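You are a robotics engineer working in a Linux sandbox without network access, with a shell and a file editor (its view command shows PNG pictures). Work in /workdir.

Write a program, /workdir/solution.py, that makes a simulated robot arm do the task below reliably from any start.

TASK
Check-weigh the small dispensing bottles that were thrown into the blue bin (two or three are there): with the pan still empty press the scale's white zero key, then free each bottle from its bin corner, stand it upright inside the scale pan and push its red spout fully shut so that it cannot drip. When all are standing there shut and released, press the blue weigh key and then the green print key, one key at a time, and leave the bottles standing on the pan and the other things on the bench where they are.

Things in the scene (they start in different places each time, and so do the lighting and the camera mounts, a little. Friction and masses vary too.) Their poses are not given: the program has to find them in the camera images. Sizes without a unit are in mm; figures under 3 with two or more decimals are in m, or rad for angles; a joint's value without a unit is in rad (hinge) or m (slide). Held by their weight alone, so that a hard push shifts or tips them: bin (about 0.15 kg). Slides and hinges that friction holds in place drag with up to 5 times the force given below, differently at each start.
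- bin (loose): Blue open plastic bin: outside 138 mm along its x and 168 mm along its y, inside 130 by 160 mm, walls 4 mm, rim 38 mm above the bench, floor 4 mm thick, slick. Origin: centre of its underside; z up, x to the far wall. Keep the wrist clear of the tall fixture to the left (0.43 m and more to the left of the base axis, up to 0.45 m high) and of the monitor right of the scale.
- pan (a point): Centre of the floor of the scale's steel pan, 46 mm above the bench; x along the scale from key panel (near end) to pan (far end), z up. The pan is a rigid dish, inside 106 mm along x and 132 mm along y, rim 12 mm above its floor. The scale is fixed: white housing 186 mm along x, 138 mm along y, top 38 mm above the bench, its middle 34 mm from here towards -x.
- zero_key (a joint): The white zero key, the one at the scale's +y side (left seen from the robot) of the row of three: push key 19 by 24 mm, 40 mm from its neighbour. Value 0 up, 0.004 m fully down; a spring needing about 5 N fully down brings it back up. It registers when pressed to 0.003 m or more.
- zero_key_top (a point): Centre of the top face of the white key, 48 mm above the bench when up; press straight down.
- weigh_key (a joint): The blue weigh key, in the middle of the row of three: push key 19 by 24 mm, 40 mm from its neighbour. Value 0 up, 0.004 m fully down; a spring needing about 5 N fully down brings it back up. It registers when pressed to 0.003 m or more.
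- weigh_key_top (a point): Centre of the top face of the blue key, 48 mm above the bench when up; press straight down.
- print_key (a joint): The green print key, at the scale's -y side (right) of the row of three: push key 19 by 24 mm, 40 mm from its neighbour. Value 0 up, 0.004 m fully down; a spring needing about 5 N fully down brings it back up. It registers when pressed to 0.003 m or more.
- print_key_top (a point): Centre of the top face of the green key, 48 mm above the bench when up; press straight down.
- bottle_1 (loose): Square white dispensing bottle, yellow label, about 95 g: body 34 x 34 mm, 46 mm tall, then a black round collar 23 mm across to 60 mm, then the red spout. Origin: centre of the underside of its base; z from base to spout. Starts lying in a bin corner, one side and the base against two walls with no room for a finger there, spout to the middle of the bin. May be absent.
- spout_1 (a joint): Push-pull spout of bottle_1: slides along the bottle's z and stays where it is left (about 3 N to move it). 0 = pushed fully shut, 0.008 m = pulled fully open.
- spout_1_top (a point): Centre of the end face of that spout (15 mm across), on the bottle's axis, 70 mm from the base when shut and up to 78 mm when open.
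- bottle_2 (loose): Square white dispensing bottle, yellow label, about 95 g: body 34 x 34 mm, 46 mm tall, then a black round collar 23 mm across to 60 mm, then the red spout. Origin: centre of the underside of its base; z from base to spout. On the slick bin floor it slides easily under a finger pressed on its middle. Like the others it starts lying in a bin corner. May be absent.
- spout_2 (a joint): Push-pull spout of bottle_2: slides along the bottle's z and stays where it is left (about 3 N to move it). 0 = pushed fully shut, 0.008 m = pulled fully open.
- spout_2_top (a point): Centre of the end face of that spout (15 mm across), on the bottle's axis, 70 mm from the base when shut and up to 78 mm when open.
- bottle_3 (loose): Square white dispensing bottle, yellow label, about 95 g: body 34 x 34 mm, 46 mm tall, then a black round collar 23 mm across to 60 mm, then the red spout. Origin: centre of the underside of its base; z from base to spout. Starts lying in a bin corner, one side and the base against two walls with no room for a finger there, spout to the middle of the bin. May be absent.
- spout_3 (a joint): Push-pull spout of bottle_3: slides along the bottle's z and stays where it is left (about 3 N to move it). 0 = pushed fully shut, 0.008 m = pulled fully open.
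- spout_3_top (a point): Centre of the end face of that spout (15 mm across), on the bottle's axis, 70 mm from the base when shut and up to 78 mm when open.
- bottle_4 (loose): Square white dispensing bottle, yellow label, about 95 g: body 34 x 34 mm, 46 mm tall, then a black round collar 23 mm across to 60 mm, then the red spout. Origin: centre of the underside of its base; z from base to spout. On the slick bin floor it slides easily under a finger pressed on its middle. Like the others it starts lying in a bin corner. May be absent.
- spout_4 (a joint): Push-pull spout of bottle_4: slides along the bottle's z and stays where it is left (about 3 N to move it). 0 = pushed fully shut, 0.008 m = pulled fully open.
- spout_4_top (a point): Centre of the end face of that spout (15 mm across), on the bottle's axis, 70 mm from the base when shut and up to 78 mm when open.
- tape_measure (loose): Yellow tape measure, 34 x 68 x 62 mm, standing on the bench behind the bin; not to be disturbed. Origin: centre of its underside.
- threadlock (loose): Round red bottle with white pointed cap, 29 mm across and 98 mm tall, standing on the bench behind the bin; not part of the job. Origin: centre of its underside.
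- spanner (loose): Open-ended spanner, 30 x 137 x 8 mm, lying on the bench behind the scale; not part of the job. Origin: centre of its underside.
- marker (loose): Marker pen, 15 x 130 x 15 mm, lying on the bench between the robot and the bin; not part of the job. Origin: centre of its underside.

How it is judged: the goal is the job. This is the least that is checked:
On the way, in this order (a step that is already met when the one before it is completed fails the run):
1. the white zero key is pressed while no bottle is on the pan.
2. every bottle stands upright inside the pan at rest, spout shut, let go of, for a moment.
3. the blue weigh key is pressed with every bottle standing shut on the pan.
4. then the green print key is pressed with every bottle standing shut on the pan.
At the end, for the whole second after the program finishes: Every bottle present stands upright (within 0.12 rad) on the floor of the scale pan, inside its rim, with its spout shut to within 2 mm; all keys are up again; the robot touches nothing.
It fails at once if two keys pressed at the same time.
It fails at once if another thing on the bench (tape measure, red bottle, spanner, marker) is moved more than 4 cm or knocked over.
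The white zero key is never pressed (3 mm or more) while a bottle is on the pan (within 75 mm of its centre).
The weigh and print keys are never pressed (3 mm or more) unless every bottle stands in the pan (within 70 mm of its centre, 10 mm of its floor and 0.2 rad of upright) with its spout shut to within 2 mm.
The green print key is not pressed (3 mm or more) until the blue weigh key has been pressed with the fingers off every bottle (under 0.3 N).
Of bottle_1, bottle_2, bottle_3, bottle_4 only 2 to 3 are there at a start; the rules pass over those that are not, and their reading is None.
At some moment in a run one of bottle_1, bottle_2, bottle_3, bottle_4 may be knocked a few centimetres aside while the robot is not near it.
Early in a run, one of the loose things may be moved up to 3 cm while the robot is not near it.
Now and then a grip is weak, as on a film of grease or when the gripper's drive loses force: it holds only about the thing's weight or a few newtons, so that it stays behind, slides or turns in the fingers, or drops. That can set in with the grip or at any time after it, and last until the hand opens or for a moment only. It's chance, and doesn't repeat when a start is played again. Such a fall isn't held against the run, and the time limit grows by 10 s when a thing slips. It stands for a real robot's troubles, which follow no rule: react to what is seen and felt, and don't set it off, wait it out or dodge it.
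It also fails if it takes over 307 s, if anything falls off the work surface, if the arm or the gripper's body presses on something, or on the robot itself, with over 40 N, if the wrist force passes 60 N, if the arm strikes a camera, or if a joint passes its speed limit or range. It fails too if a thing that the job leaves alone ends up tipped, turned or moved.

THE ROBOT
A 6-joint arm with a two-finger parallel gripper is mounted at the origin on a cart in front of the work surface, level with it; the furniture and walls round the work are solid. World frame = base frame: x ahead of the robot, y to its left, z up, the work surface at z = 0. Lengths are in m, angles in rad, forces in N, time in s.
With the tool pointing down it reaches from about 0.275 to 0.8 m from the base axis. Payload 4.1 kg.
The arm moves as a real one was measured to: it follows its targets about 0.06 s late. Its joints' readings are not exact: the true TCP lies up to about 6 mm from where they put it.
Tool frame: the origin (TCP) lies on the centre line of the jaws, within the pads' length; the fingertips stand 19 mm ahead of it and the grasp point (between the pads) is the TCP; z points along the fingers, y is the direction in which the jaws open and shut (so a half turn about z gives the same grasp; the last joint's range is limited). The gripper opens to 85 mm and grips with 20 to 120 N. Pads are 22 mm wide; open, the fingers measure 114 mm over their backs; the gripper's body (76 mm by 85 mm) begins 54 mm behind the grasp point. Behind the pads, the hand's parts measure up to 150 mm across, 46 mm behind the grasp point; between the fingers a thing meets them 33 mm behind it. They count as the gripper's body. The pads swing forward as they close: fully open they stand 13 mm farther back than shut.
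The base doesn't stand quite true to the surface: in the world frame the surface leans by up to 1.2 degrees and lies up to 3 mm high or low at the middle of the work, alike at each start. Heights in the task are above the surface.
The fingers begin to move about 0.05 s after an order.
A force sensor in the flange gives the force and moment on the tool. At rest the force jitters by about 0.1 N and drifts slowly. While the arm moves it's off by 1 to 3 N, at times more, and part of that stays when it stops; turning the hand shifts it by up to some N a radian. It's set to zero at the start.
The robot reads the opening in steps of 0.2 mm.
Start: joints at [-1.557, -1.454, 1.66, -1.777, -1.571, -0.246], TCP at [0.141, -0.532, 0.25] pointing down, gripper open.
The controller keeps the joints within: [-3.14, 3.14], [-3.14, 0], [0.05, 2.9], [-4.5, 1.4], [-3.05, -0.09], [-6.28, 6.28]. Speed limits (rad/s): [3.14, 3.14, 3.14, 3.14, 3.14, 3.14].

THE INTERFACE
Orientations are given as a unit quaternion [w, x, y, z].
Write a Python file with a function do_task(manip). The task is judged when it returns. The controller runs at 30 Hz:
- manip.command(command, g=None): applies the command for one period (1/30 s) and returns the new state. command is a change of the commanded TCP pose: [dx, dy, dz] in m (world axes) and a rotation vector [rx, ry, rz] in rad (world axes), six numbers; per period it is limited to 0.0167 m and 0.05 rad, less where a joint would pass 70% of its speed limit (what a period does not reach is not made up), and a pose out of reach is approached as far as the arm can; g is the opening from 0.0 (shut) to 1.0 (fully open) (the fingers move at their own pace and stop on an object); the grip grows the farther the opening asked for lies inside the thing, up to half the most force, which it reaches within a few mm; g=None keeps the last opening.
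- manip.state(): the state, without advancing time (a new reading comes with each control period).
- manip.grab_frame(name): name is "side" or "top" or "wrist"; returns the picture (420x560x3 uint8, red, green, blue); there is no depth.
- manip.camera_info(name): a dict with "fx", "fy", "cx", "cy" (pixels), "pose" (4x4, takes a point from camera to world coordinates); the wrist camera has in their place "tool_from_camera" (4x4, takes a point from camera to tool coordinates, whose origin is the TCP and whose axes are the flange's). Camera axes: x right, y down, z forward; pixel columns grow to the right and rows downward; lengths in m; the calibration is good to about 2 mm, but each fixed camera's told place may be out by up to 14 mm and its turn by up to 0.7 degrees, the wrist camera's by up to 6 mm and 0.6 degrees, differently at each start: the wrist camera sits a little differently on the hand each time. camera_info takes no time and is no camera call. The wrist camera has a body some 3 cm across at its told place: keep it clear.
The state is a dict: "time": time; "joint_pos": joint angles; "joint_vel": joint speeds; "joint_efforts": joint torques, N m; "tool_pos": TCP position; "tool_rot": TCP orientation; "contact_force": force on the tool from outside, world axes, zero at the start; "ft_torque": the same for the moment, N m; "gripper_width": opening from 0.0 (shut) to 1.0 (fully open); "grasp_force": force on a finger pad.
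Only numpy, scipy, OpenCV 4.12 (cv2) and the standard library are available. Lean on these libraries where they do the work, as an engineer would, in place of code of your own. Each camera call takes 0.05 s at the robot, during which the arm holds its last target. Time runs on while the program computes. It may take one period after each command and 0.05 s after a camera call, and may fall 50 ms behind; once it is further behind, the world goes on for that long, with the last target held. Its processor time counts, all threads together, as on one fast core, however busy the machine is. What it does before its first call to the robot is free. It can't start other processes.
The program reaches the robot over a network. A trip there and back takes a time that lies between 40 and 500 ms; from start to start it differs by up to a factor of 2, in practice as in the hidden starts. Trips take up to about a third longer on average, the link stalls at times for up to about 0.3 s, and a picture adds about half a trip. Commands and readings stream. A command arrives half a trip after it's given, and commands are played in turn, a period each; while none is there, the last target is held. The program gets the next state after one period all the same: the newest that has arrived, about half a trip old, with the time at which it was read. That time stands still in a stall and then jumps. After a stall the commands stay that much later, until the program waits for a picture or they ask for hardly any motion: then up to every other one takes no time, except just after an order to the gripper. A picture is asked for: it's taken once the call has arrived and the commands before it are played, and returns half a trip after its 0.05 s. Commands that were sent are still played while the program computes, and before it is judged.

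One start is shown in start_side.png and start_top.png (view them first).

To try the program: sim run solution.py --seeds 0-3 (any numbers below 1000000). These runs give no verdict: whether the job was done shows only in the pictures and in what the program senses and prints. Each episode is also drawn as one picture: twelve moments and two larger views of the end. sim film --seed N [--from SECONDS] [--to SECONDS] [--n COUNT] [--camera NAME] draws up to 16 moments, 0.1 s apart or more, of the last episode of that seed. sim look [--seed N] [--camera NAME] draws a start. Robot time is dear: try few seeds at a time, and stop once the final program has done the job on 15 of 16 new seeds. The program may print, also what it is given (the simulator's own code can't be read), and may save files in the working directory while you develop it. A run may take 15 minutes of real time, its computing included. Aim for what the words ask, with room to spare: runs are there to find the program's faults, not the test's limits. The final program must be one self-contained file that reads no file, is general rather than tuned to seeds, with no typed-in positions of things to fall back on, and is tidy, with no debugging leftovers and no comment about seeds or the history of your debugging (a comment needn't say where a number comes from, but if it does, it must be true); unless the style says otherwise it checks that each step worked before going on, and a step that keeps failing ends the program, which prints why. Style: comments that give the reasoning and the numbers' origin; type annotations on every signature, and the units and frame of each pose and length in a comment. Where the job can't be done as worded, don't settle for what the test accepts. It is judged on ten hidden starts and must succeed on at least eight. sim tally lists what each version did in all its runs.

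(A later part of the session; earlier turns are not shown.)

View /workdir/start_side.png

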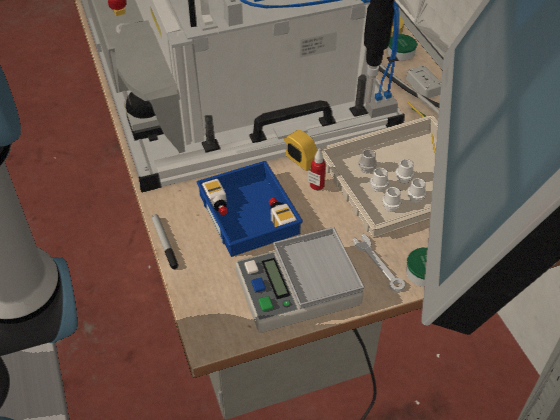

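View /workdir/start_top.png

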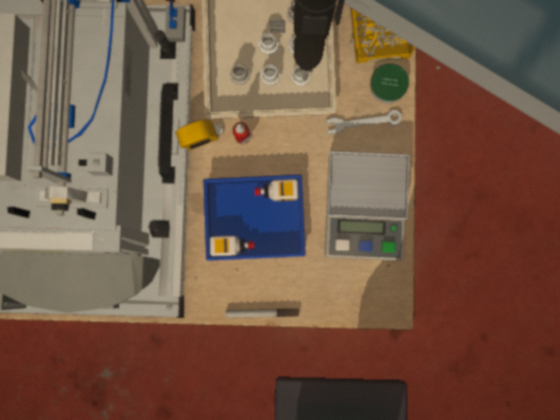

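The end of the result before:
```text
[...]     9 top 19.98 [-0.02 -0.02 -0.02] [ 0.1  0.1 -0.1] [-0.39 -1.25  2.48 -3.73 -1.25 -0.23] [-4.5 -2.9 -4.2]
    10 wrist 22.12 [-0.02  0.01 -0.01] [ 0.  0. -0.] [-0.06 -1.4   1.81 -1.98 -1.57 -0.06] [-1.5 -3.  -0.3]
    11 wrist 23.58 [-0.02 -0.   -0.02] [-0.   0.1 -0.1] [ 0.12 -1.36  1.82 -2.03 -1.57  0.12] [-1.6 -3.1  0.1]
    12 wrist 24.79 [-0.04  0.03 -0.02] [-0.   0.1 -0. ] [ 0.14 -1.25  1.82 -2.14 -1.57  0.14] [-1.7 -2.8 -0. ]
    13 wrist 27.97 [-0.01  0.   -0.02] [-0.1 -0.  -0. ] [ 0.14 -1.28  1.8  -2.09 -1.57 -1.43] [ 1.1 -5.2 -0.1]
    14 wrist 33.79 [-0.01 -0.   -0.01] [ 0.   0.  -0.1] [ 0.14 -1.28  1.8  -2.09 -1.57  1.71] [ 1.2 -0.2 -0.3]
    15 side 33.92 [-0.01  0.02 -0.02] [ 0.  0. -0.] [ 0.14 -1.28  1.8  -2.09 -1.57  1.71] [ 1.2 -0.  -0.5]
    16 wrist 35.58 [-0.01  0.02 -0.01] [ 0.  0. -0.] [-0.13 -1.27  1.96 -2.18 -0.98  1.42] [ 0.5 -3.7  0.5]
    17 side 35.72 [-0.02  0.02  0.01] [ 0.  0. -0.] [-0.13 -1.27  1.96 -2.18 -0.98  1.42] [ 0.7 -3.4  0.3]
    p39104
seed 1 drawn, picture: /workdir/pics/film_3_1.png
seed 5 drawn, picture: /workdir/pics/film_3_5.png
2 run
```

```bash
cd /workdir; cat > mont.py <<'E'
import sys,pickle,cv2,numpy as np
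d=pickle.load(open(f'd/{sys.argv[1]}.pkl','rb'))
idx=[int(i) for i in sys.argv[2].split(',')]
ims=[]
for i in idx:
    im=d['shots'][i]['im'][...,::-1].copy(); cv2.putText(im,str(i),(5,20),0,0.7,(0,255,255),2); ims.append(im)
while len(ims)%3: ims.append(ims[0]*0)
cv2.imwrite(sys.argv[3] if len(sys.argv)>3 else 'm.png',np.vstack([np.hstack(ims[i:i+3]) for i in range(0,len(ims),3)]))
E
python3 mont.py p41060 2,3,4,5,6,7,8,10,11,12,13,14,15,16,17 m.png;python3 mont.py p39104 2,3,4,5,6,7,9,10,11,12,13,14 m2.png
```

View /workdir/m.png

View /workdir/m2.png

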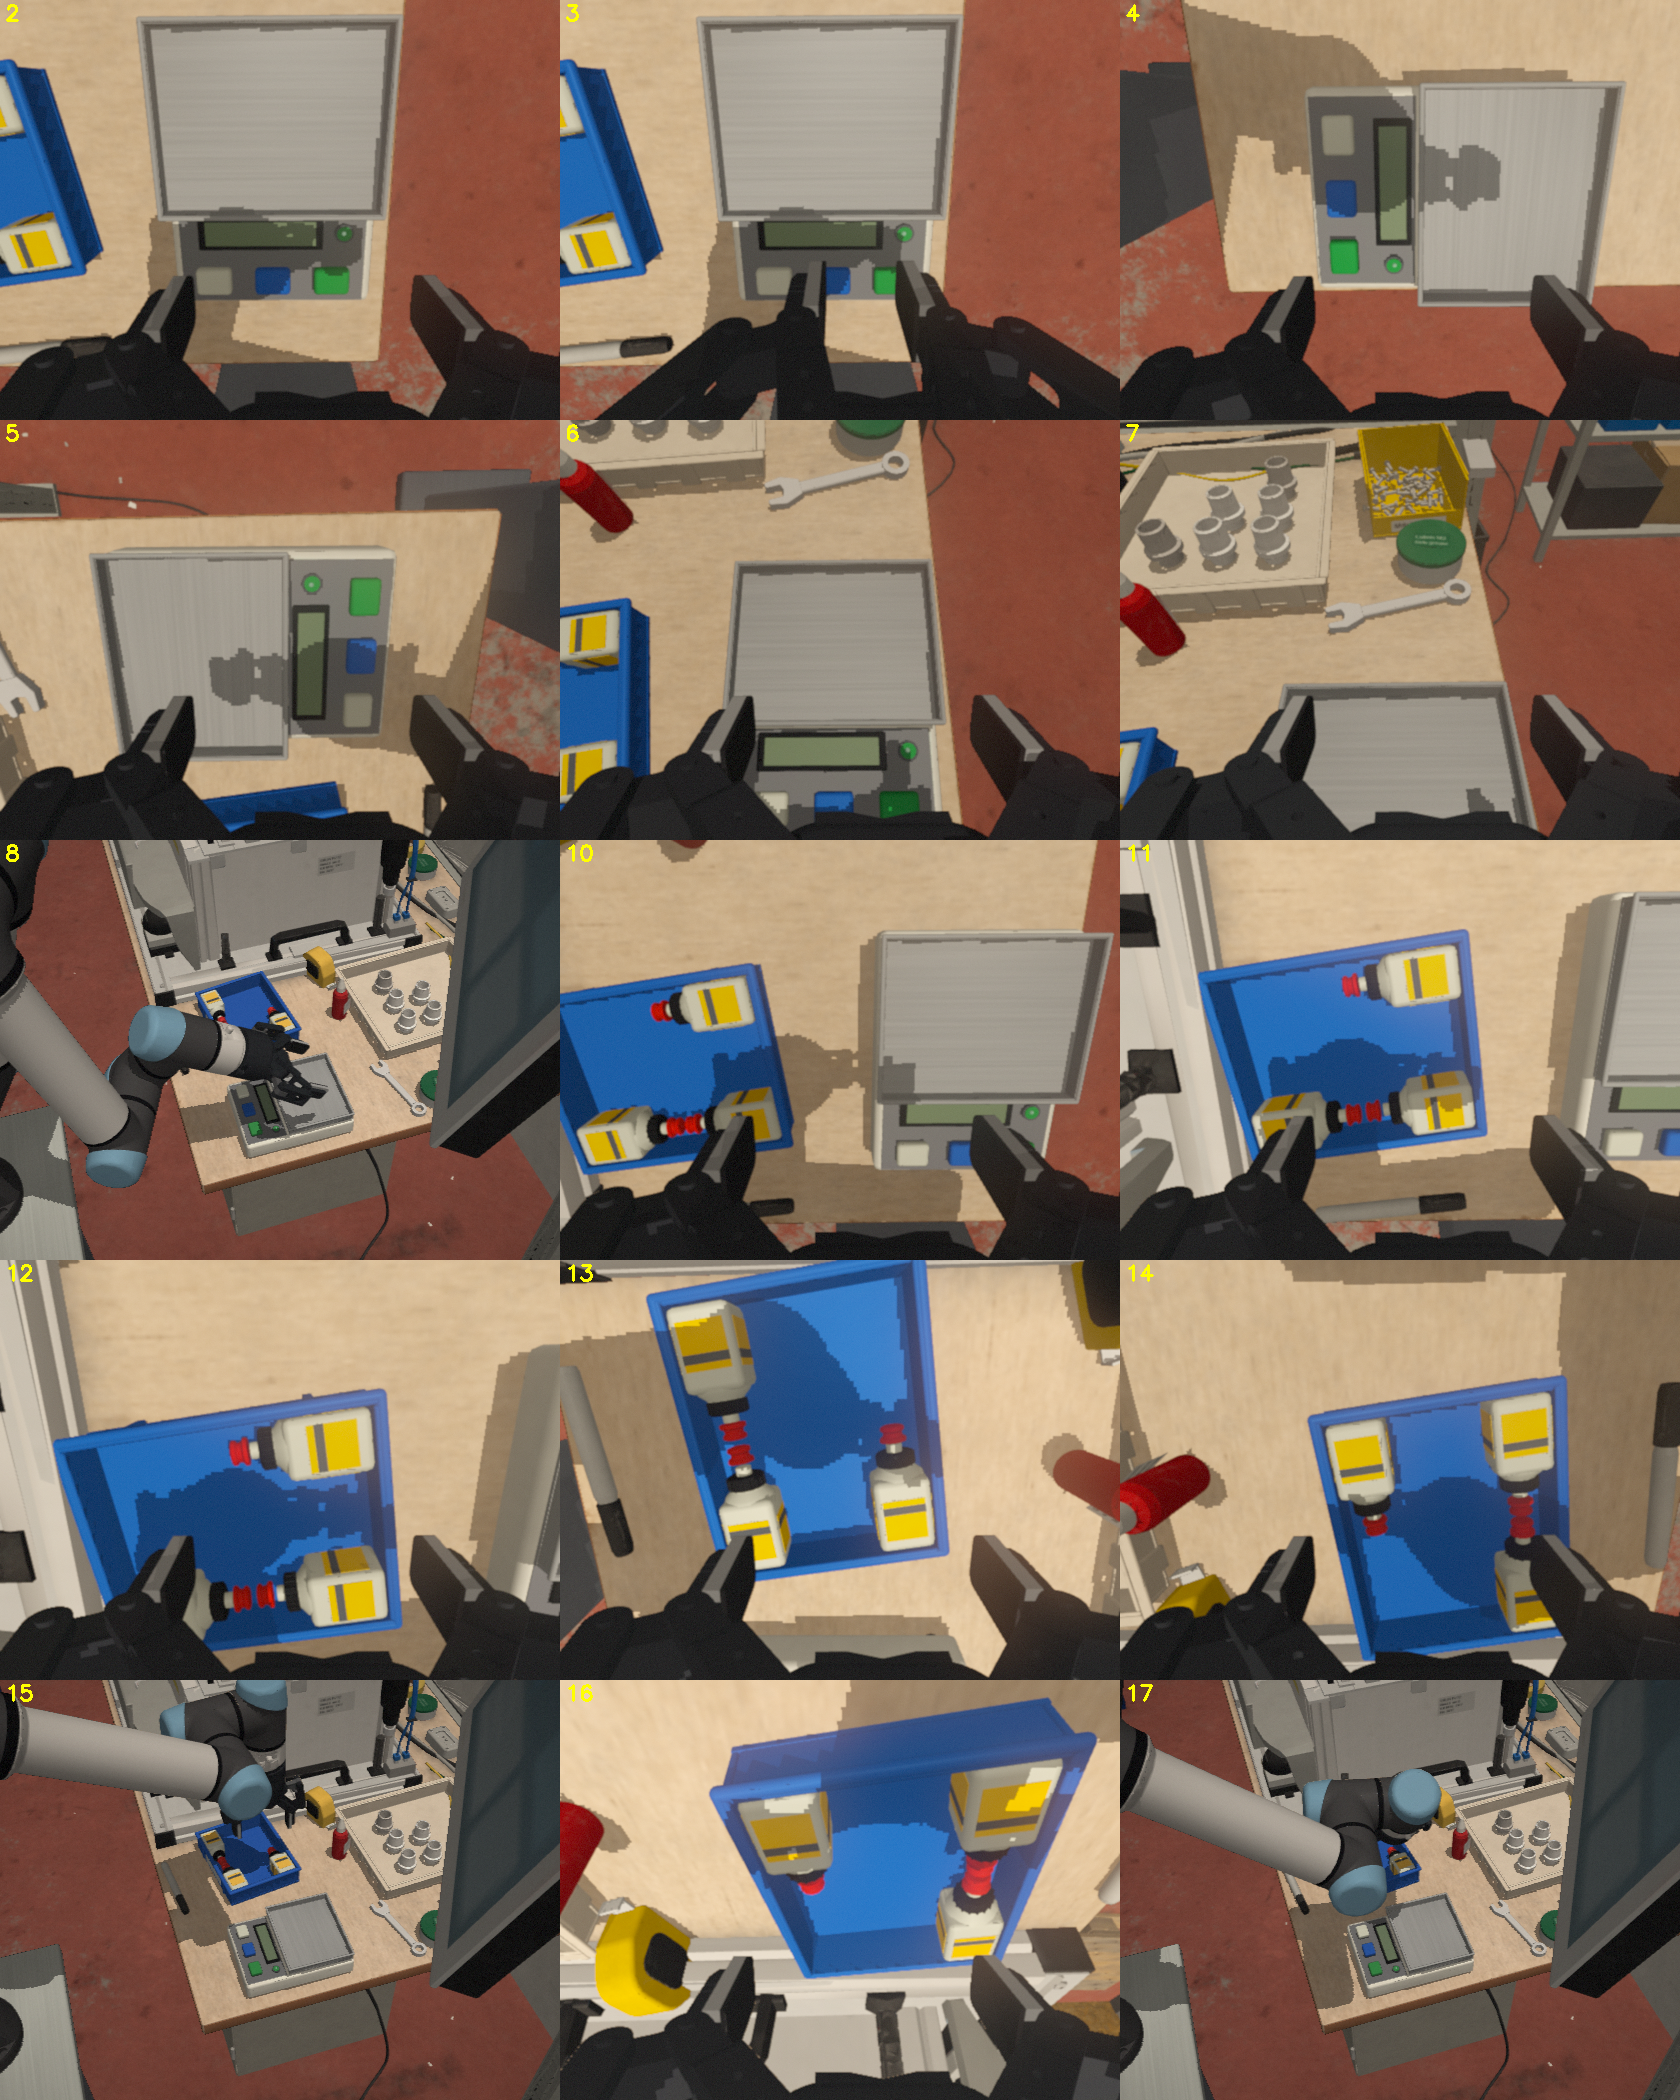

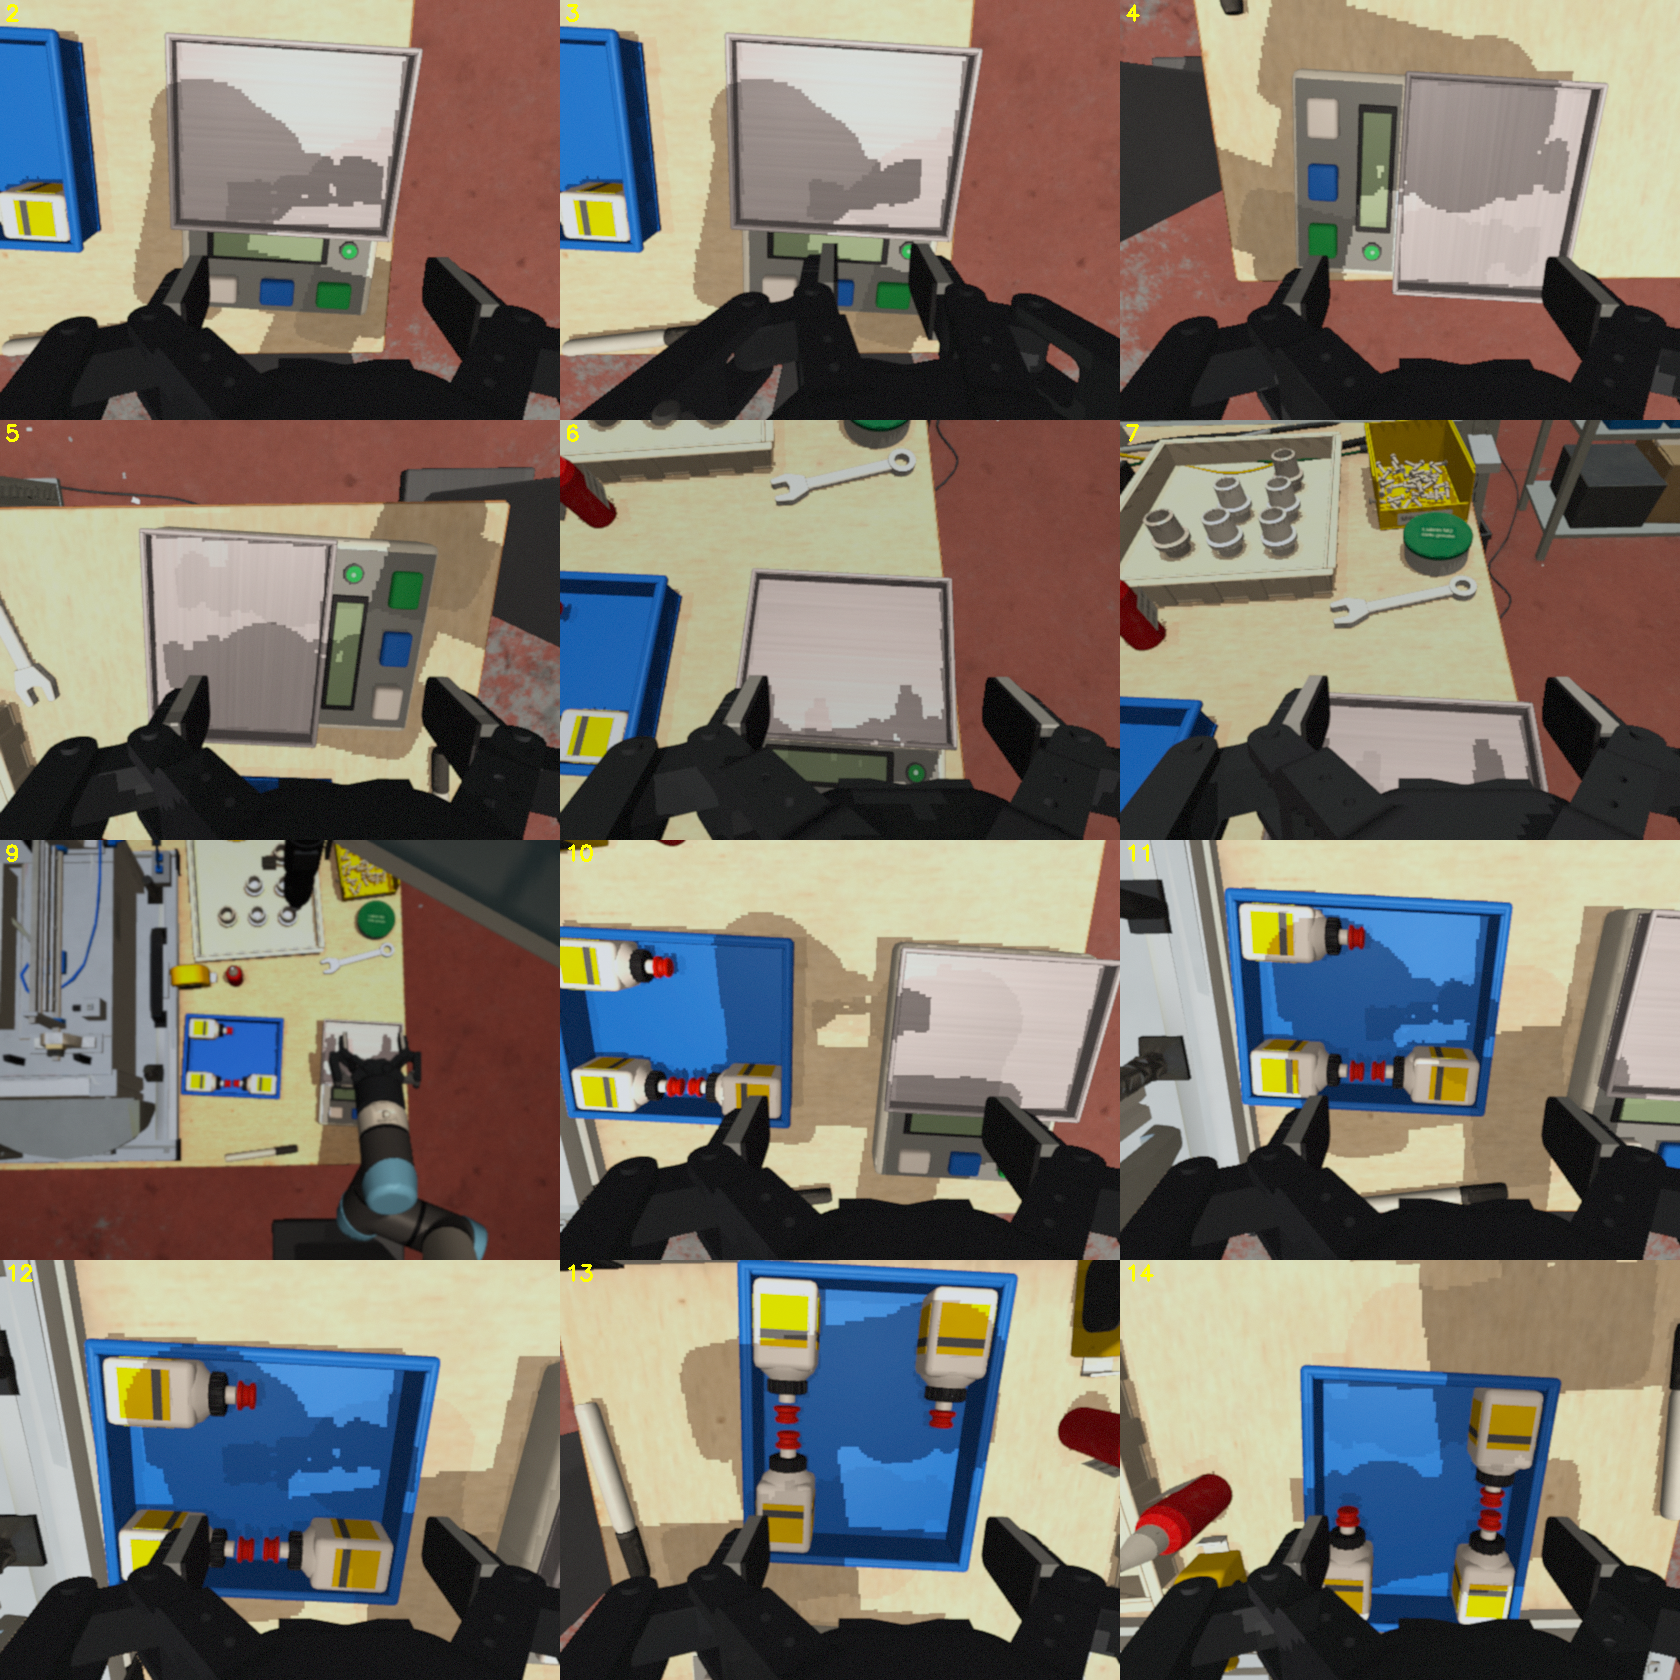

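```bash
cd /workdir; cat > z.py <<'E'
import pickle,cv2,numpy as np
np.set_printoptions(precision=4,suppress=True)
A=pickle.load(open('d/p41060.pkl','rb'))['shots'];B=pickle.load(open('d/p39104.pkl','rb'))['shots']
print(A[2]['info'],B[2]['info'])
def c(s,x,y,w=160,h=120): return cv2.resize(s['im'][y:y+h,x:x+w,::-1],None,fx=5,fy=5,interpolation=cv2.INTER_CUBIC)
cv2.imwrite('m.png',np.vstack([np.hstack([c(A[12],220,120),c(B[12],100,80)]),np.hstack([c(A[2],200,200),c(B[5],320,130)]),np.hstack([c(A[12],230,270),c(A[6],200,300)])]))
for s,pts in ((A[12],[(340,180),(239,192),(263,192),(290,185),(200,300),(250,230),(100,100),(345,330)]),(B[12],[(125,130),(140,140),(180,130),(246,135),(300,50)]),(A[5],[(365,175),(360,230),(357,290),(310,163),(310,240),(520,330),(200,30)]),(B[5],[(405,170),(395,228),(388,283),(353,153),(345,230),(200,30),(520,330)]),(B[2],[(500,100),(450,30),(332,295)])):
    hsv=cv2.cvtColor(s['im'],cv2.COLOR_RGB2HSV)
    for x,y in pts: print((x,y),s['im'][y,x],hsv[y,x])
    print()
E
python3 z.py
```

View /workdir/m.png

```text
{'fx': 366.16953739304364, 'fy': 366.16953739304364, 'cx': 276.2705118364339, 'cy': 205.35282763974914, 'tool_from_camera': array([[ 0.0004, -0.9575, -0.2885,  0.0728],
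       [ 1.    ,  0.0005, -0.0003, -0.0155],
       [ 0.0004, -0.2885,  0.9575, -0.1224],
       [ 0.    ,  0.    ,  0.    ,  1.    ]])} {'fx': 366.16953739304364, 'fy': 366.16953739304364, 'cx': 276.2705118364339, 'cy': 205.35282763974914, 'tool_from_camera': array([[ 0.0004, -0.9575, -0.2885,  0.0728],
       [ 1.    ,  0.0005, -0.0003, -0.0155],
       [ 0.0004, -0.2885,  0.9575, -0.1224],
       [ 0.    ,  0.    ,  0.    ,  1.    ]])}
(340, 180) [229 194   0] [ 25 255 229]
(239, 192) [207  40  40] [  0 206 207]
(263, 192) [59 55 58] [158  17  59]
(290, 185) [207 200 177] [ 23  37 207]
(200, 300) [ 19  61 116] [107 213 116]
(250, 230) [ 25  67 118] [106 201 118]
(100, 100) [208 181 145] [ 17  77 208]
(345, 330) [232 193   0] [ 25 255 232]

(125, 130) [212 207   0] [ 29 255 212]
(140, 140) [191 150   0] [ 24 255 191]
(180, 130) [200 188 174] [ 16  33 200]
(246, 135) [164  24  12] [  2 236 164]
(300, 50) [219 216 179] [ 28  47 219]

(365, 175) [ 69 147  72] [ 61 135 147]
(360, 230) [ 44  64 105] [110 148 105]
(357, 290) [127 122 105] [ 23  44 127]
(310, 163) [125 163 125] [ 60  59 163]
(310, 240) [71 76 54] [37 74 76]
(520, 330) [139  91  71] [  9 125 139]
(200, 30) [135  72  53] [  7 155 135]

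(405, 170) [ 30 105  47] [ 67 182 105]
(395, 228) [ 25  72 129] [106 206 129]
(388, 283) [179 167 153] [ 16  37 179]
(353, 153) [142 188 148] [ 64  62 188]
(345, 230) [ 94 102  75] [ 39  68 102]
(200, 30) [134  78  66] [  5 129 134]
(520, 330) [22 22 20] [30 23 22]

(500, 100) [143  87  74] [  6 123 143]
(450, 30) [147  88  77] [  5 121 147]
(332, 295) [ 22 110  49] [ 69 204 110]
```

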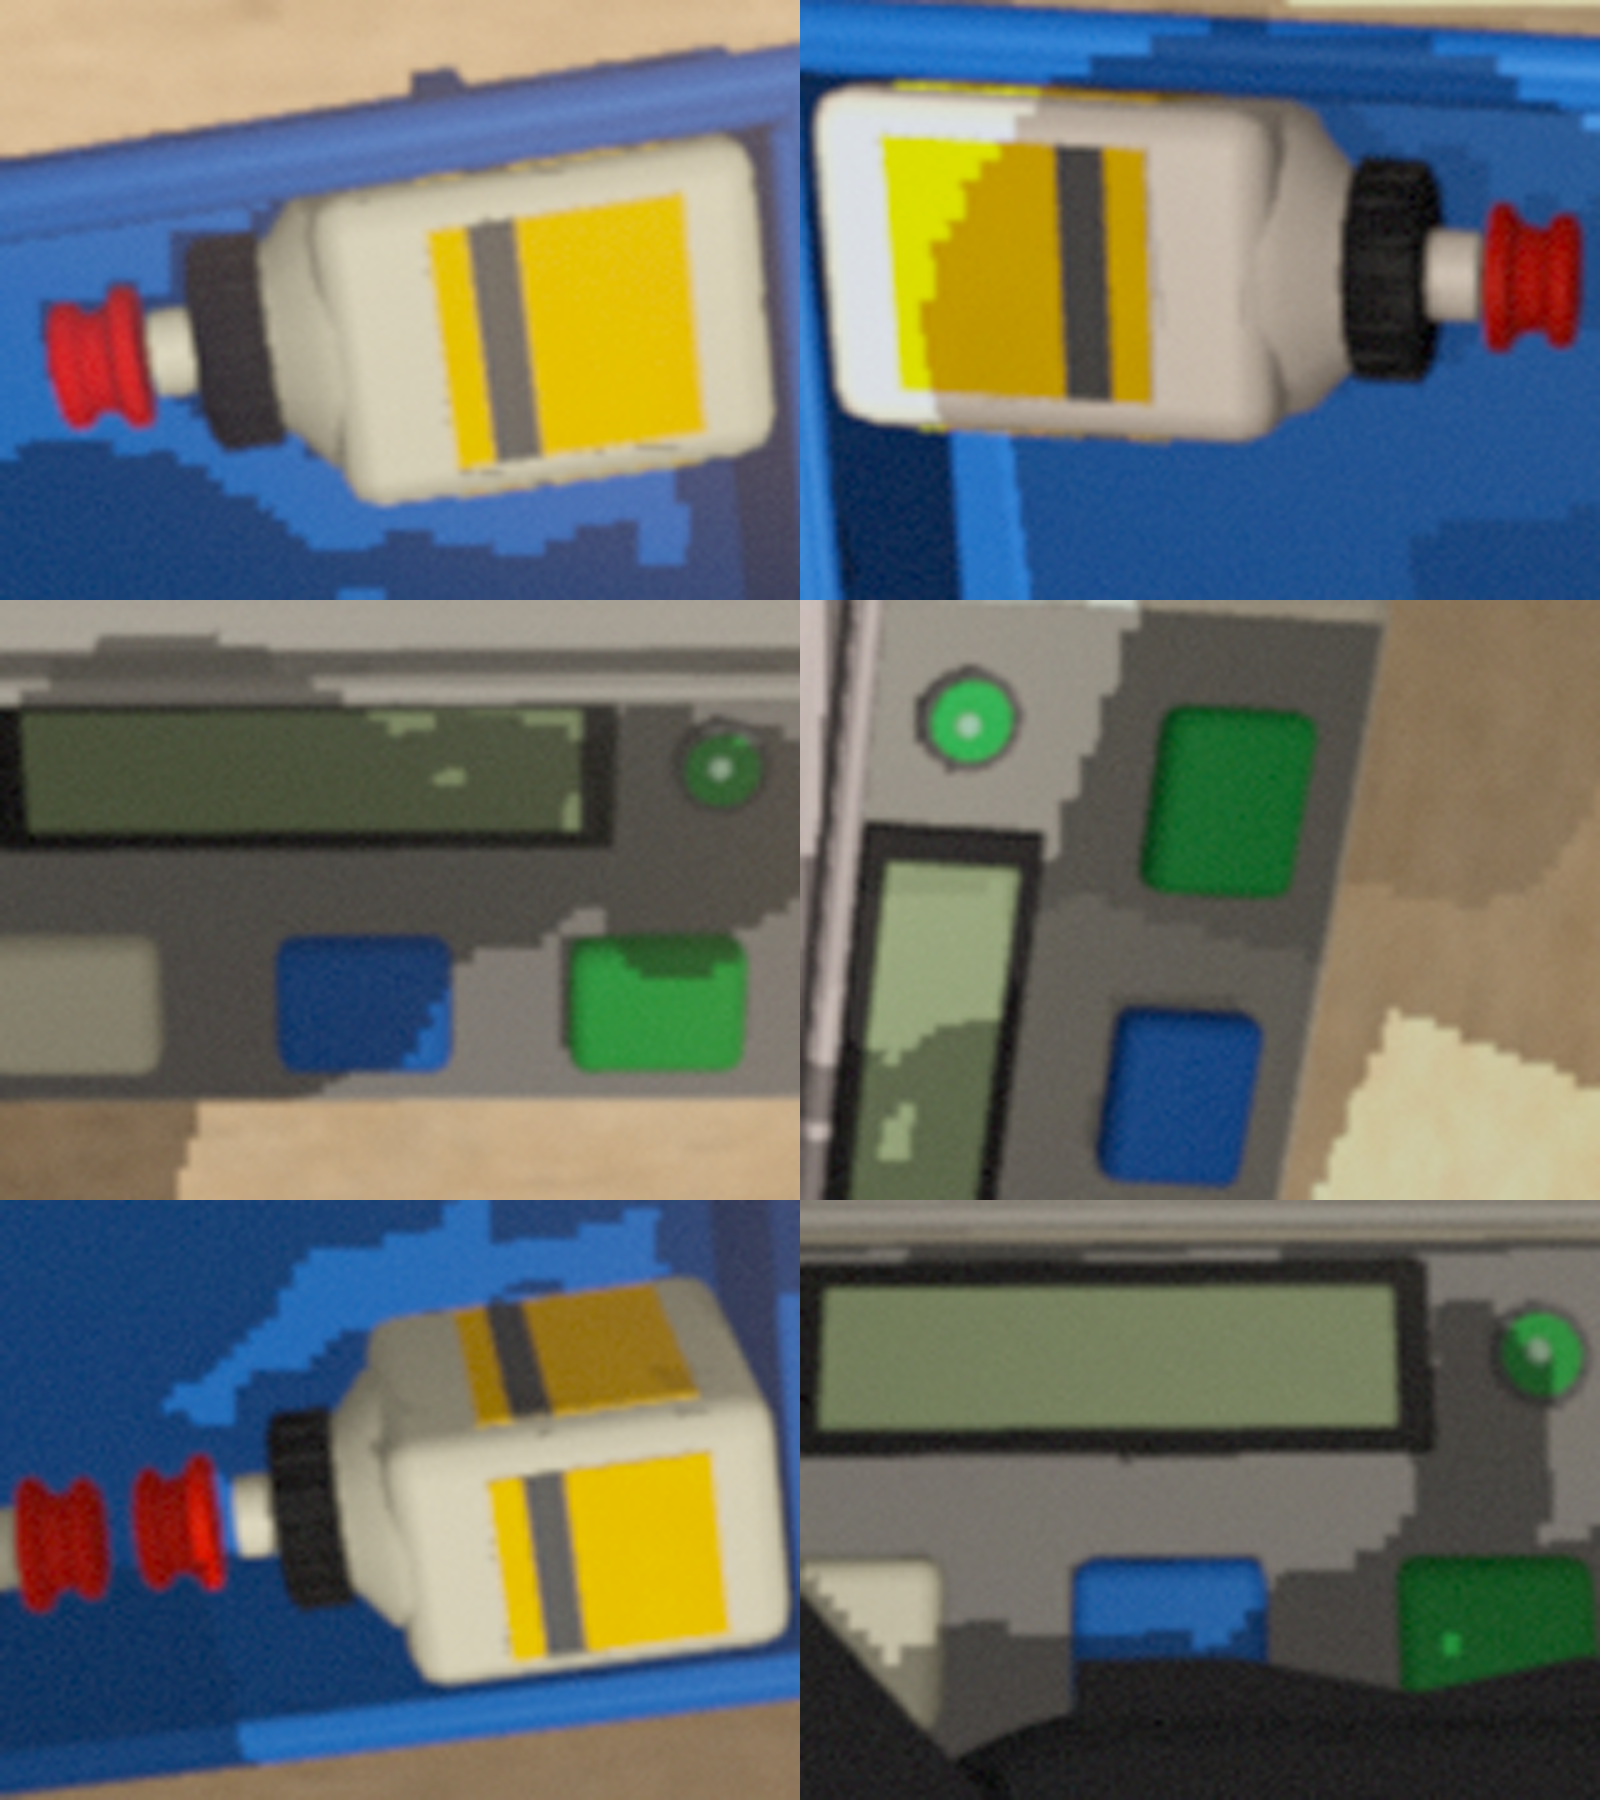

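```bash
cd /workdir; cat > lib1.py <<'E'
from scipy.optimize import least_squares
def masks(im):
    h,s,v=cv2.split(cv2.cvtColor(im,cv2.COLOR_RGB2HSV))
    return dict(blue=(h>=98)&(h<=125)&(s>95)&(v>25),green=(h>=52)&(h<=85)&(s>95)&(v>25),
      yellow=(h>=16)&(h<=38)&(s>165)&(v>50),red=((h<=7)|(h>=172))&(s>170)&(v>45))
def campose(sh,corr=None):
    if 'pose' in sh['info']: T=np.array(sh['info']['pose']); return T[:3,:3],T[:3,3]
    T=np.array(sh['info']['tool_from_camera']); R=Rot.from_quat(sh['s']['tool_rot'],scalar_first=True).as_matrix()
    Rc,tc=T[:3,:3],T[:3,3]
    if corr is not None: Rc=Rot.from_rotvec(corr[3:6]).as_matrix()@Rc; tc=tc+corr[:3]
    return R@Rc,R@tc+sh['s']['tool_pos']
def proj(sh,P,corr=None):
    R,t=campose(sh,corr); q=(P-t)@R; i=sh['info']
    return np.stack([i['fx']*q[...,0]/q[...,2]+i['cx'],i['fy']*q[...,1]/q[...,2]+i['cy']],-1)
def back(sh,uv,z,corr=None):
    R,t=campose(sh,corr); i=sh['info']; uv=np.asarray(uv,float)
    d=np.stack([(uv[...,0]-i['cx'])/i['fx'],(uv[...,1]-i['cy'])/i['fy'],np.ones(uv.shape[:-1])],-1)@R.T
    return t+d*((z-t[2])/d[...,2])[...,None]
def keys(sh,corr=None):
    M=masks(sh['im']); out={}
    for c in('blue','green'):
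        out[c]=[]
        for k in cv2.findContours(M[c].astype(np.uint8),cv2.RETR_EXTERNAL,cv2.CHAIN_APPROX_NONE)[0]:
            if len(k)<12: continue
            P=back(sh,k[:,0],0.045,corr); ar=cv2.contourArea(P[:,:2].astype(np.float32)*1e3)
            if 220<ar<900:
                m=cv2.moments(k); uv=np.array([m['m10'],m['m01']])/m['m00']; out[c].append((uv,back(sh,uv,0.045,corr),ar))
    pr=[(abs(np.linalg.norm(b[1]-g[1])-0.04),b,g) for b in out['blue'] for g in out['green']]
    pr=[p for p in pr if p[0]<0.007]
    return min(pr,key=lambda p:p[0])[1:] if pr else None
def aim(info,target,r,d,u,v):
    T=np.array(info['tool_from_camera']); q=d*np.array([(u-info['cx'])/info['fx'],(v-info['cy'])/info['fy'],1])
    return target-r.apply(T[:3,:3]@q+T[:3,3])
E
cat lib0.py lib1.py > probe.py; cat >> probe.py <<'E'
def do_task(m):
    a=Arm(m); a.shot('top'); a.shot('side')
    tag='c%d'%int(abs(m.camera_info('top')['pose'][0,3])*1e5)
    b,g=keys(a.shots[0]); print(b,g); K=(b[1]+g[1])/2; W=m.camera_info('wrist')
    a.move([0.42,-0.1,0.22],ori(-1.3),v=0.4)
    for yaw,tilt,d,u,v in [(-1.4,0,0.19,280,170),(-1.4,-0.3,0.27,430,100),(-0.6,0.3,0.22,140,130),(0,0.5,0.19,280,190),(0,0,0.3,280,70),(0.7,0.3,0.22,420,130),(1.4,0,0.19,280,170),(1.4,-0.3,0.27,130,100)]:
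        r=ori(yaw,tilt); a.move(aim(W,K,r,d,u,v),r,w=1.2); a.wait(0.25); a.shot()
    obs=[(s,keys(s)) for s in a.shots[2:]]; obs=[(s,np.array([k[0][0],k[1][0]])) for s,k in obs if k]
    def KP(x): e=np.array([np.sin(x[9]),-np.cos(x[9]),0]); return np.array([x[6:9],x[6:9]+0.04*e])
    f=lambda x: np.r_[np.concatenate([(proj(s,KP(x),x[:6])-o).ravel() for s,o in obs])/0.7,x[:3]/0.004,x[3:6]/0.007]
    x=least_squares(f,np.r_[np.zeros(6),b[1],0],x_scale=[.01]*10).x; print(len(obs),np.round(x*1e3,1),np.round(f(x)*0.7,1))
    Z=2*KP(x)[0]-KP(x)[1]
    a.move(Z+[0,0,0.04],ori(x[9]),g=0.0); a.wait(0.6); a.shot(); f0=a.s['contact_force'][2]; n0=len(a.log)
    while a.s['contact_force'][2]-f0<22 and a.p[2]>Z[2]+0.005: a.step(a.p-[0,0,0.0002])
    a.wait(0.3); a.shot()
    a.move(Z+[0,0,0.04]); 
    for l in a.log[n0+60::2]: print(np.round([l[0],l[3]*1e3,l[6]*1e3,l[9]-f0,l[7],l[8]],2))
    a.move([0.52,0.1,0.2],ori(0),g=1.0); a.wait(0.4); a.shot()
    a.move([0.52,0.2,0.17],ori(0)); a.wait(0.3); a.shot()
    a.move([0.48,0.2,0.13],ori(0)); a.wait(0.3); a.shot()
    a.move([0.54,0.2,0.15],ori(1.57,0.3)); a.wait(0.3); a.shot()
    a.move([0.60,0.2,0.15],ori(1.57,0.3)); a.wait(0.3); a.shot()
    a.save(tag); print(tag)
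E
sim run probe.py --seeds 2,6
```

```text
seed 2: ran (33.54 s)
  peaks (forces smoothed over 0.04 s; joint_speed as a share of its limit): {'wrist_N': 53.74, 'joint_speed': 0.53}
  printed:
    0 top 0.22 [-0.02 -0.02  0.  ] [ 0. -0.  0.] [-1.56 -1.45  1.66 -1.78 -1.57 -0.25] [-0.   0.1  0. ]
    1 side 0.35 [-0.   -0.02  0.01] [-0. -0. -0.] [-1.56 -1.45  1.66 -1.78 -1.57 -0.25] [ 0.1 -0.1 -0. ]
    (array([354.47973856, 244.47712418]), array([0.48629972, 0.02478827, 0.045     ]), 391.5362050837575) (array([377.52855246, 245.52324037]), array([ 0.48323464, -0.01548342,  0.045     ]), 385.2252151335888)
    2 wrist 3.93 [-0.01 -0.02  0.01] [-0.  -0.  -0.1] [-0.21 -1.51  2.12 -2.18 -1.57  1.19] [-0.2 -0.5  0.1]
    3 wrist 5.49 [-0.02 -0.02 -0.03] [-0.   0.1 -0. ] [-0.29 -1.34  1.6  -1.7  -1.3   1.1 ] [-0.2 -0.2 -0.4]
    4 wrist 7.36 [-0.03 -0.03  0.01] [-0. -0. -0.] [-0.42 -1.93  2.53 -2.46 -1.62  0.17] [-0.2  1.2  0.3]
    5 wrist 8.89 [-0.03 -0.01 -0.01] [ 0.1  0.  -0. ] [-0.47 -1.66  2.61 -2.98 -1.35 -0.42] [-1.   1.6  0.5]
    6 wrist 10.43 [-0.02 -0.01  0.02] [-0. -0.  0.] [-0.37 -1.85  2.04 -1.76 -1.57 -0.37] [-0.3  1.7 -0.3]
    7 wrist 12.06 [-0.01 -0.02  0.02] [ 0. -0. -0.] [-0.56 -1.91  2.46 -2.21 -1.29 -1.24] [-1.3  1.8  0.6]
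    8 wrist 13.69 [-0.02 -0.01  0.01] [0. 0. 0.] [-0.34 -1.45  2.05 -2.17 -1.57 -1.74] [-2.8  1.6  0. ]
    9 wrist 15.19 [-0.02  0.01  0.01] [0.1 0.  0. ] [-0.16 -1.27  1.55 -1.85 -1.87 -1.56] [-2.6  2.1 -0.6]
    8 [  4.1   1.2  -1.6   3.2   4.2   7.3 474.9  25.4  47.4 -63.3] [ 0.6  0.2  0.7 -0.2 -0.5  0.2 -0.8 -0.1 -0.5 -0.2  0.  -0.3 -0.4  0.3
     -0.1  0.3  0.1 -0.3  0.2 -0.3  0.2  0.   0.3  0.1 -0.3 -0.1 -0.3 -0.
      0.4  0.2  0.4  0.1  0.7  0.2 -0.3  0.3  0.4  0.7]
    10 wrist 18.47 [-0.   -0.01  0.04] [-0.  -0.1  0. ] [-0.15 -1.44  2.11 -2.24 -1.57 -0.08] [-0.2  1.6  0.5]
    11 wrist 23.07 [ 0.29 -0.05  1.66] [-1.  -2.4  0.4] [-0.15 -1.4   2.14 -2.31 -1.57 -0.08] [-24.9   2.6  47.4]
    [20.5  75.24 76.79 -0.5  -0.25  1.8 ]
    [20.57 74.84 76.4  -0.83 -0.25  1.5 ]
    [20.63 74.44 75.99 -0.27 -0.4   1.94]
    [20.69 74.04 75.62 -0.73 -0.11  1.85]
    [20.76 73.64 75.23 -0.26 -0.32  1.79]
    [20.83 73.24 74.79 -0.47 -0.39  1.58]
    [20.9  72.84 74.38 -0.16 -0.54  1.24]
    [20.97 72.44 73.97 -0.19 -0.13  1.46]
    [21.03 72.04 73.58 -0.38 -0.16  2.09]
    [ 2.110e+01  7.164e+01  7.320e+01 -3.800e-01 -1.000e-02  2.190e+00]
    [21.16 71.24 72.86 -0.59 -0.32  1.94]
    [21.23 70.84 72.39 -0.36 -0.59  2.15]
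    [21.3  70.44 71.98 -0.47 -0.49  2.15]
    [21.37 70.04 71.58 -0.49 -0.44  1.84]
    [21.43 69.64 71.18 -0.48 -0.14  1.78]
    [21.49 69.24 70.85 -0.44 -0.12  1.6 ]
    [21.57 68.84 70.4  -0.38 -0.25  1.61]
    [21.62 68.44 70.05 -0.31 -0.29  1.81]
    [21.7  68.04 69.59  0.4  -0.31  1.53]
    [21.75 67.64 69.31  1.01 -0.95  1.64]
    [21.83 67.24 68.84  1.12 -0.56  1.32]
    [21.9  66.84 68.47  1.71 -0.95  1.21]
    [21.97 66.44 68.09  2.18 -1.33  1.15]
    [22.03 66.04 67.67  2.34 -1.1   1.26]
    [22.1  65.64 67.27  2.69 -1.31  1.29]
    [22.17 65.24 66.95  3.13 -1.66  1.37]
    [22.23 64.84 66.54  3.41 -1.64  1.49]
    [22.3  64.44 66.15  3.84 -1.67  1.69]
    [22.36 64.04 65.79  4.07 -1.97  1.52]
    [22.43 63.64 65.38  7.   -3.13  1.24]
    [22.5  63.24 65.16 14.54 -7.59  1.48]
    [ 22.57  62.84  64.98  21.14 -10.93   1.7 ]
    [ 22.63  62.64  64.8   27.88 -14.58   2.09]
    [ 22.68  62.64  64.69  32.92 -17.21   2.26]
    [ 22.77  62.64  64.46  41.17 -21.58   2.13]
    [ 22.83  62.64  64.28  47.34 -25.12   2.73]
    [ 22.9   62.64  64.26  47.82 -25.44   2.61]
    [ 23.14  64.22  64.32  46.99 -25.06   2.61]
    [ 23.21  68.24  64.43  42.91 -23.05   2.6 ]
    [23.28 73.61 65.58  3.32 -3.46  1.43]
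    [23.32 79.25 67.75  1.16 -1.    1.67]
    [ 2.341e+01  8.409e+01  7.384e+01 -1.030e+00  7.000e-02  1.830e+00]
    [23.47 87.02 78.73 -0.34 -0.25  1.44]
    12 wrist 25.06 [-0.02  0.    0.01] [ 0. -0.  0.] [-0.07 -1.47  1.81 -1.91 -1.57 -0.07] [-0.4  1.4  0. ]
    13 wrist 26.57 [-0.02 -0.01  0.01] [ 0. -0.  0.] [ 0.12 -1.38  1.79 -1.98 -1.57  0.12] [-0.6  1.  -0. ]
    14 wrist 27.69 [-0.02  0.    0.01] [ 0.1 -0.   0. ] [ 0.13 -1.42  1.95 -2.1  -1.57  0.13] [-0.5  1.7  0.1]
    15 wrist 31.04 [-0.03  0.    0.01] [0.  0.  0.1] [-0.02 -1.35  1.84 -2.06 -1.27 -1.59] [-3.1  1.3 -0. ]
    16 wrist 32.21 [-0.02 -0.02  0.03] [ 0.1 -0.   0. ] [-0.02 -1.22  1.67 -2.01 -1.27 -1.59] [-3.   1.5 -0. ]
    c40341
seed 6: ran (33.1 s)
  peaks (forces smoothed over 0.04 s; joint_speed as a share of its limit): {'wrist_N': 59.24, 'joint_speed': 0.51}
  printed:
    0 top 0.12 [ 0.05  0.02 -0.02] [ 0.1 -0.   0.1] [-1.56 -1.45  1.66 -1.78 -1.57 -0.25] [ 0.1 -0.  -0.1]
    1 side 0.27 [ 0.03  0.01 -0.01] [ 0.  -0.   0.1] [-1.56 -1.45  1.66 -1.78 -1.57 -0.25] [-0.   0.1  0. ]
    (array([351.44861111, 266.69861111]), array([0.4412138 , 0.01117311, 0.045     ]), 362.8316024005262) (array([374.33928571, 267.43303571]), array([ 0.44102375, -0.02871092,  0.045     ]), 338.8505458327418)
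    2 wrist 3.86 [ 0.    0.04 -0.03] [0.  0.  0.2] [-0.27 -1.62  2.23 -2.18 -1.57  1.13] [-0.  -0.3 -0.1]
    3 wrist 5.35 [ 0.03 -0.01  0.02] [-0.  -0.1  0. ] [-0.33 -1.44  1.72 -1.71 -1.31  1.05] [-0.2  0.   0.7]
    4 wrist 7.21 [ 0.02 -0.02  0.01] [-0. -0. -0.] [-0.55 -2.11  2.61 -2.37 -1.58  0.05] [-2.4 -0.3 -0.7]
    5 wrist 8.72 [-0.    0.02 -0.04] [0.  0.1 0.1] [-0.61 -1.82  2.71 -2.89 -1.29 -0.55] [-3.7 -1.2 -1.1]
    6 wrist 10.21 [ 0.02  0.01 -0.  ] [0. 0. 0.] [-0.45 -1.97  2.12 -1.72 -1.57 -0.45] [-4.7 -0.9 -0. ]
    7 wrist 11.86 [ 0.02 -0.   -0.  ] [0. 0. 0.] [-0.69 -2.07  2.53 -2.08 -1.28 -1.38] [-5.  -3.6 -0.2]
    8 wrist 13.51 [ 0.01 -0.   -0.04] [0.  0.1 0. ] [-0.4  -1.55  2.16 -2.18 -1.57 -1.8 ] [-4.4 -6.1 -0.2]
    9 wrist 15.12 [ 0.02 -0.01  0.01] [-0.   0.   0.1] [-0.19 -1.37  1.68 -1.89 -1.87 -1.59] [-4.6 -6.4  1. ]
    8 [-2.000e-01 -3.000e-01  2.900e+00 -4.600e+00  5.800e+00  1.420e+01
      4.408e+02  2.040e+01  4.720e+01 -1.670e+01] [ 0.6  0.2  0.6 -0.  -0.4  0.1 -0.7  0.1 -0.5 -0.3 -0.  -0.4 -0.4  0.2
     -0.1  0.5  0.3 -0.4  0.4 -0.5  0.2 -0.   0.2  0.1 -0.4  0.  -0.4 -0.2
      0.5  0.3  0.4  0.  -0.  -0.1  0.5 -0.5  0.6  1.4]
    10 wrist 18.3 [ 0.01 -0.   -0.02] [0.  0.  0.1] [-0.17 -1.52  2.2  -2.25 -1.57 -0.15] [-4.5 -1.3  0.3]
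    11 wrist 22.96 [ 0.36 -0.06  1.56] [-1.1 -2.3  0.4] [-0.17 -1.48  2.23 -2.33 -1.57 -0.15] [-31.6   0.9  52.1]
    [20.32 74.97 76.16  0.31 -4.74 -0.88]
    [20.4  74.57 76.15  0.5  -4.79 -0.84]
    [20.48 74.17 75.84  0.3  -4.54 -0.78]
    [20.54 73.77 75.43  0.52 -4.88 -1.33]
    [20.6  73.37 75.05  0.47 -4.79 -1.49]
    [20.68 72.97 74.6   0.12 -4.85 -1.19]
    [ 2.074e+01  7.257e+01  7.422e+01 -2.000e-02 -4.400e+00 -1.160e+00]
    [20.81 72.17 73.81  0.2  -4.65 -1.13]
    [20.88 71.77 73.4   0.25 -4.76 -1.3 ]
    [20.93 71.37 73.05  0.08 -4.58 -1.19]
    [21.   70.97 72.63  0.13 -4.99 -1.15]
    [21.07 70.57 72.26 -0.1  -4.48 -1.28]
    [21.13 70.17 71.85 -0.1  -4.59 -1.27]
    [21.21 69.77 71.39 -0.35 -4.69 -1.26]
    [21.26 69.37 71.1  -0.13 -4.52 -0.84]
    [ 2.133e+01  6.897e+01  7.066e+01  3.000e-02 -4.520e+00 -1.100e+00]
    [21.41 68.57 70.19  0.13 -4.5  -1.45]
    [21.47 68.17 69.83  0.18 -4.45 -1.21]
    [21.53 67.77 69.45  0.28 -4.72 -1.14]
    [21.6  67.37 69.05  1.16 -4.61 -1.41]
    [21.67 66.97 68.7   1.42 -5.14 -0.94]
    [21.74 66.57 68.27  2.15 -5.46 -1.16]
    [21.79 66.17 67.99  2.16 -5.08 -1.22]
    [21.87 65.77 67.53  2.61 -5.4  -1.24]
    [21.92 65.37 67.18  2.58 -5.81 -0.72]
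    [22.01 64.97 66.72  3.01 -5.72 -1.  ]
    [22.07 64.57 66.38  3.37 -6.23 -0.75]
    [22.13 64.17 65.98  3.88 -6.38 -0.85]
    [22.2  63.77 65.61  4.4  -6.41 -0.83]
    [22.28 63.37 65.17  4.6  -6.83 -1.03]
    [22.33 62.97 64.83  9.36 -9.06 -0.66]
    [ 22.39  62.57  64.65  16.08 -12.56  -0.71]
    [ 22.48  62.17  64.43  25.59 -17.16  -0.2 ]
    [ 2.252e+01  6.217e+01  6.427e+01  3.088e+01 -2.031e+01  4.000e-02]
    [ 22.61  62.17  64.05  39.88 -24.81   0.35]
    [ 22.68  62.17  63.84  47.09 -28.55   1.04]
    [ 22.73  62.17  63.7   52.83 -31.65   0.98]
    [ 22.98  62.59  63.73  51.99 -31.7    0.94]
    [ 23.06  65.55  63.76  50.71 -30.95   0.94]
    [ 23.12  70.42  64.61  18.66 -16.11  -0.53]
    [23.18 76.11 66.82  1.84 -5.78 -1.72]
    [23.25 81.53 71.4  -0.82 -4.71 -1.21]
    [23.32 85.58 76.97 -0.4  -4.75 -1.03]
    [23.39 87.17 82.8   0.4  -4.96 -0.7 ]
    12 wrist 25.02 [ 0.01 -0.01 -0.01] [0.  0.  0.1] [-0.07 -1.47  1.81 -1.91 -1.57 -0.07] [-4.8 -1.2 -0. ]
    13 wrist 26.38 [0.02 0.01 0.  ] [ 0. -0.  0.] [ 0.12 -1.38  1.79 -1.98 -1.57  0.12] [-4.8 -1.2 -0.2]
    14 wrist 27.49 [-0.01 -0.01 -0.02] [0.  0.1 0. ] [ 0.13 -1.42  1.95 -2.1  -1.57  0.13] [-4.3 -1.3  0.2]
    15 wrist 30.62 [ 0.02 -0.02 -0.01] [-0.  0.  0.] [-0.02 -1.35  1.84 -2.06 -1.27 -1.59] [-4.1 -6.1 -0.9]
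    16 wrist 31.77 [ 0.01  0.02 -0.01] [0.  0.  0.1] [-0.02 -1.22  1.67 -2.01 -1.27 -1.59] [-4.5 -5.8 -1. ]
    c39520
seed 2 drawn, picture: /workdir/pics/film_5_2.png
seed 6 drawn, picture: /workdir/pics/film_5_6.png
2 run
```

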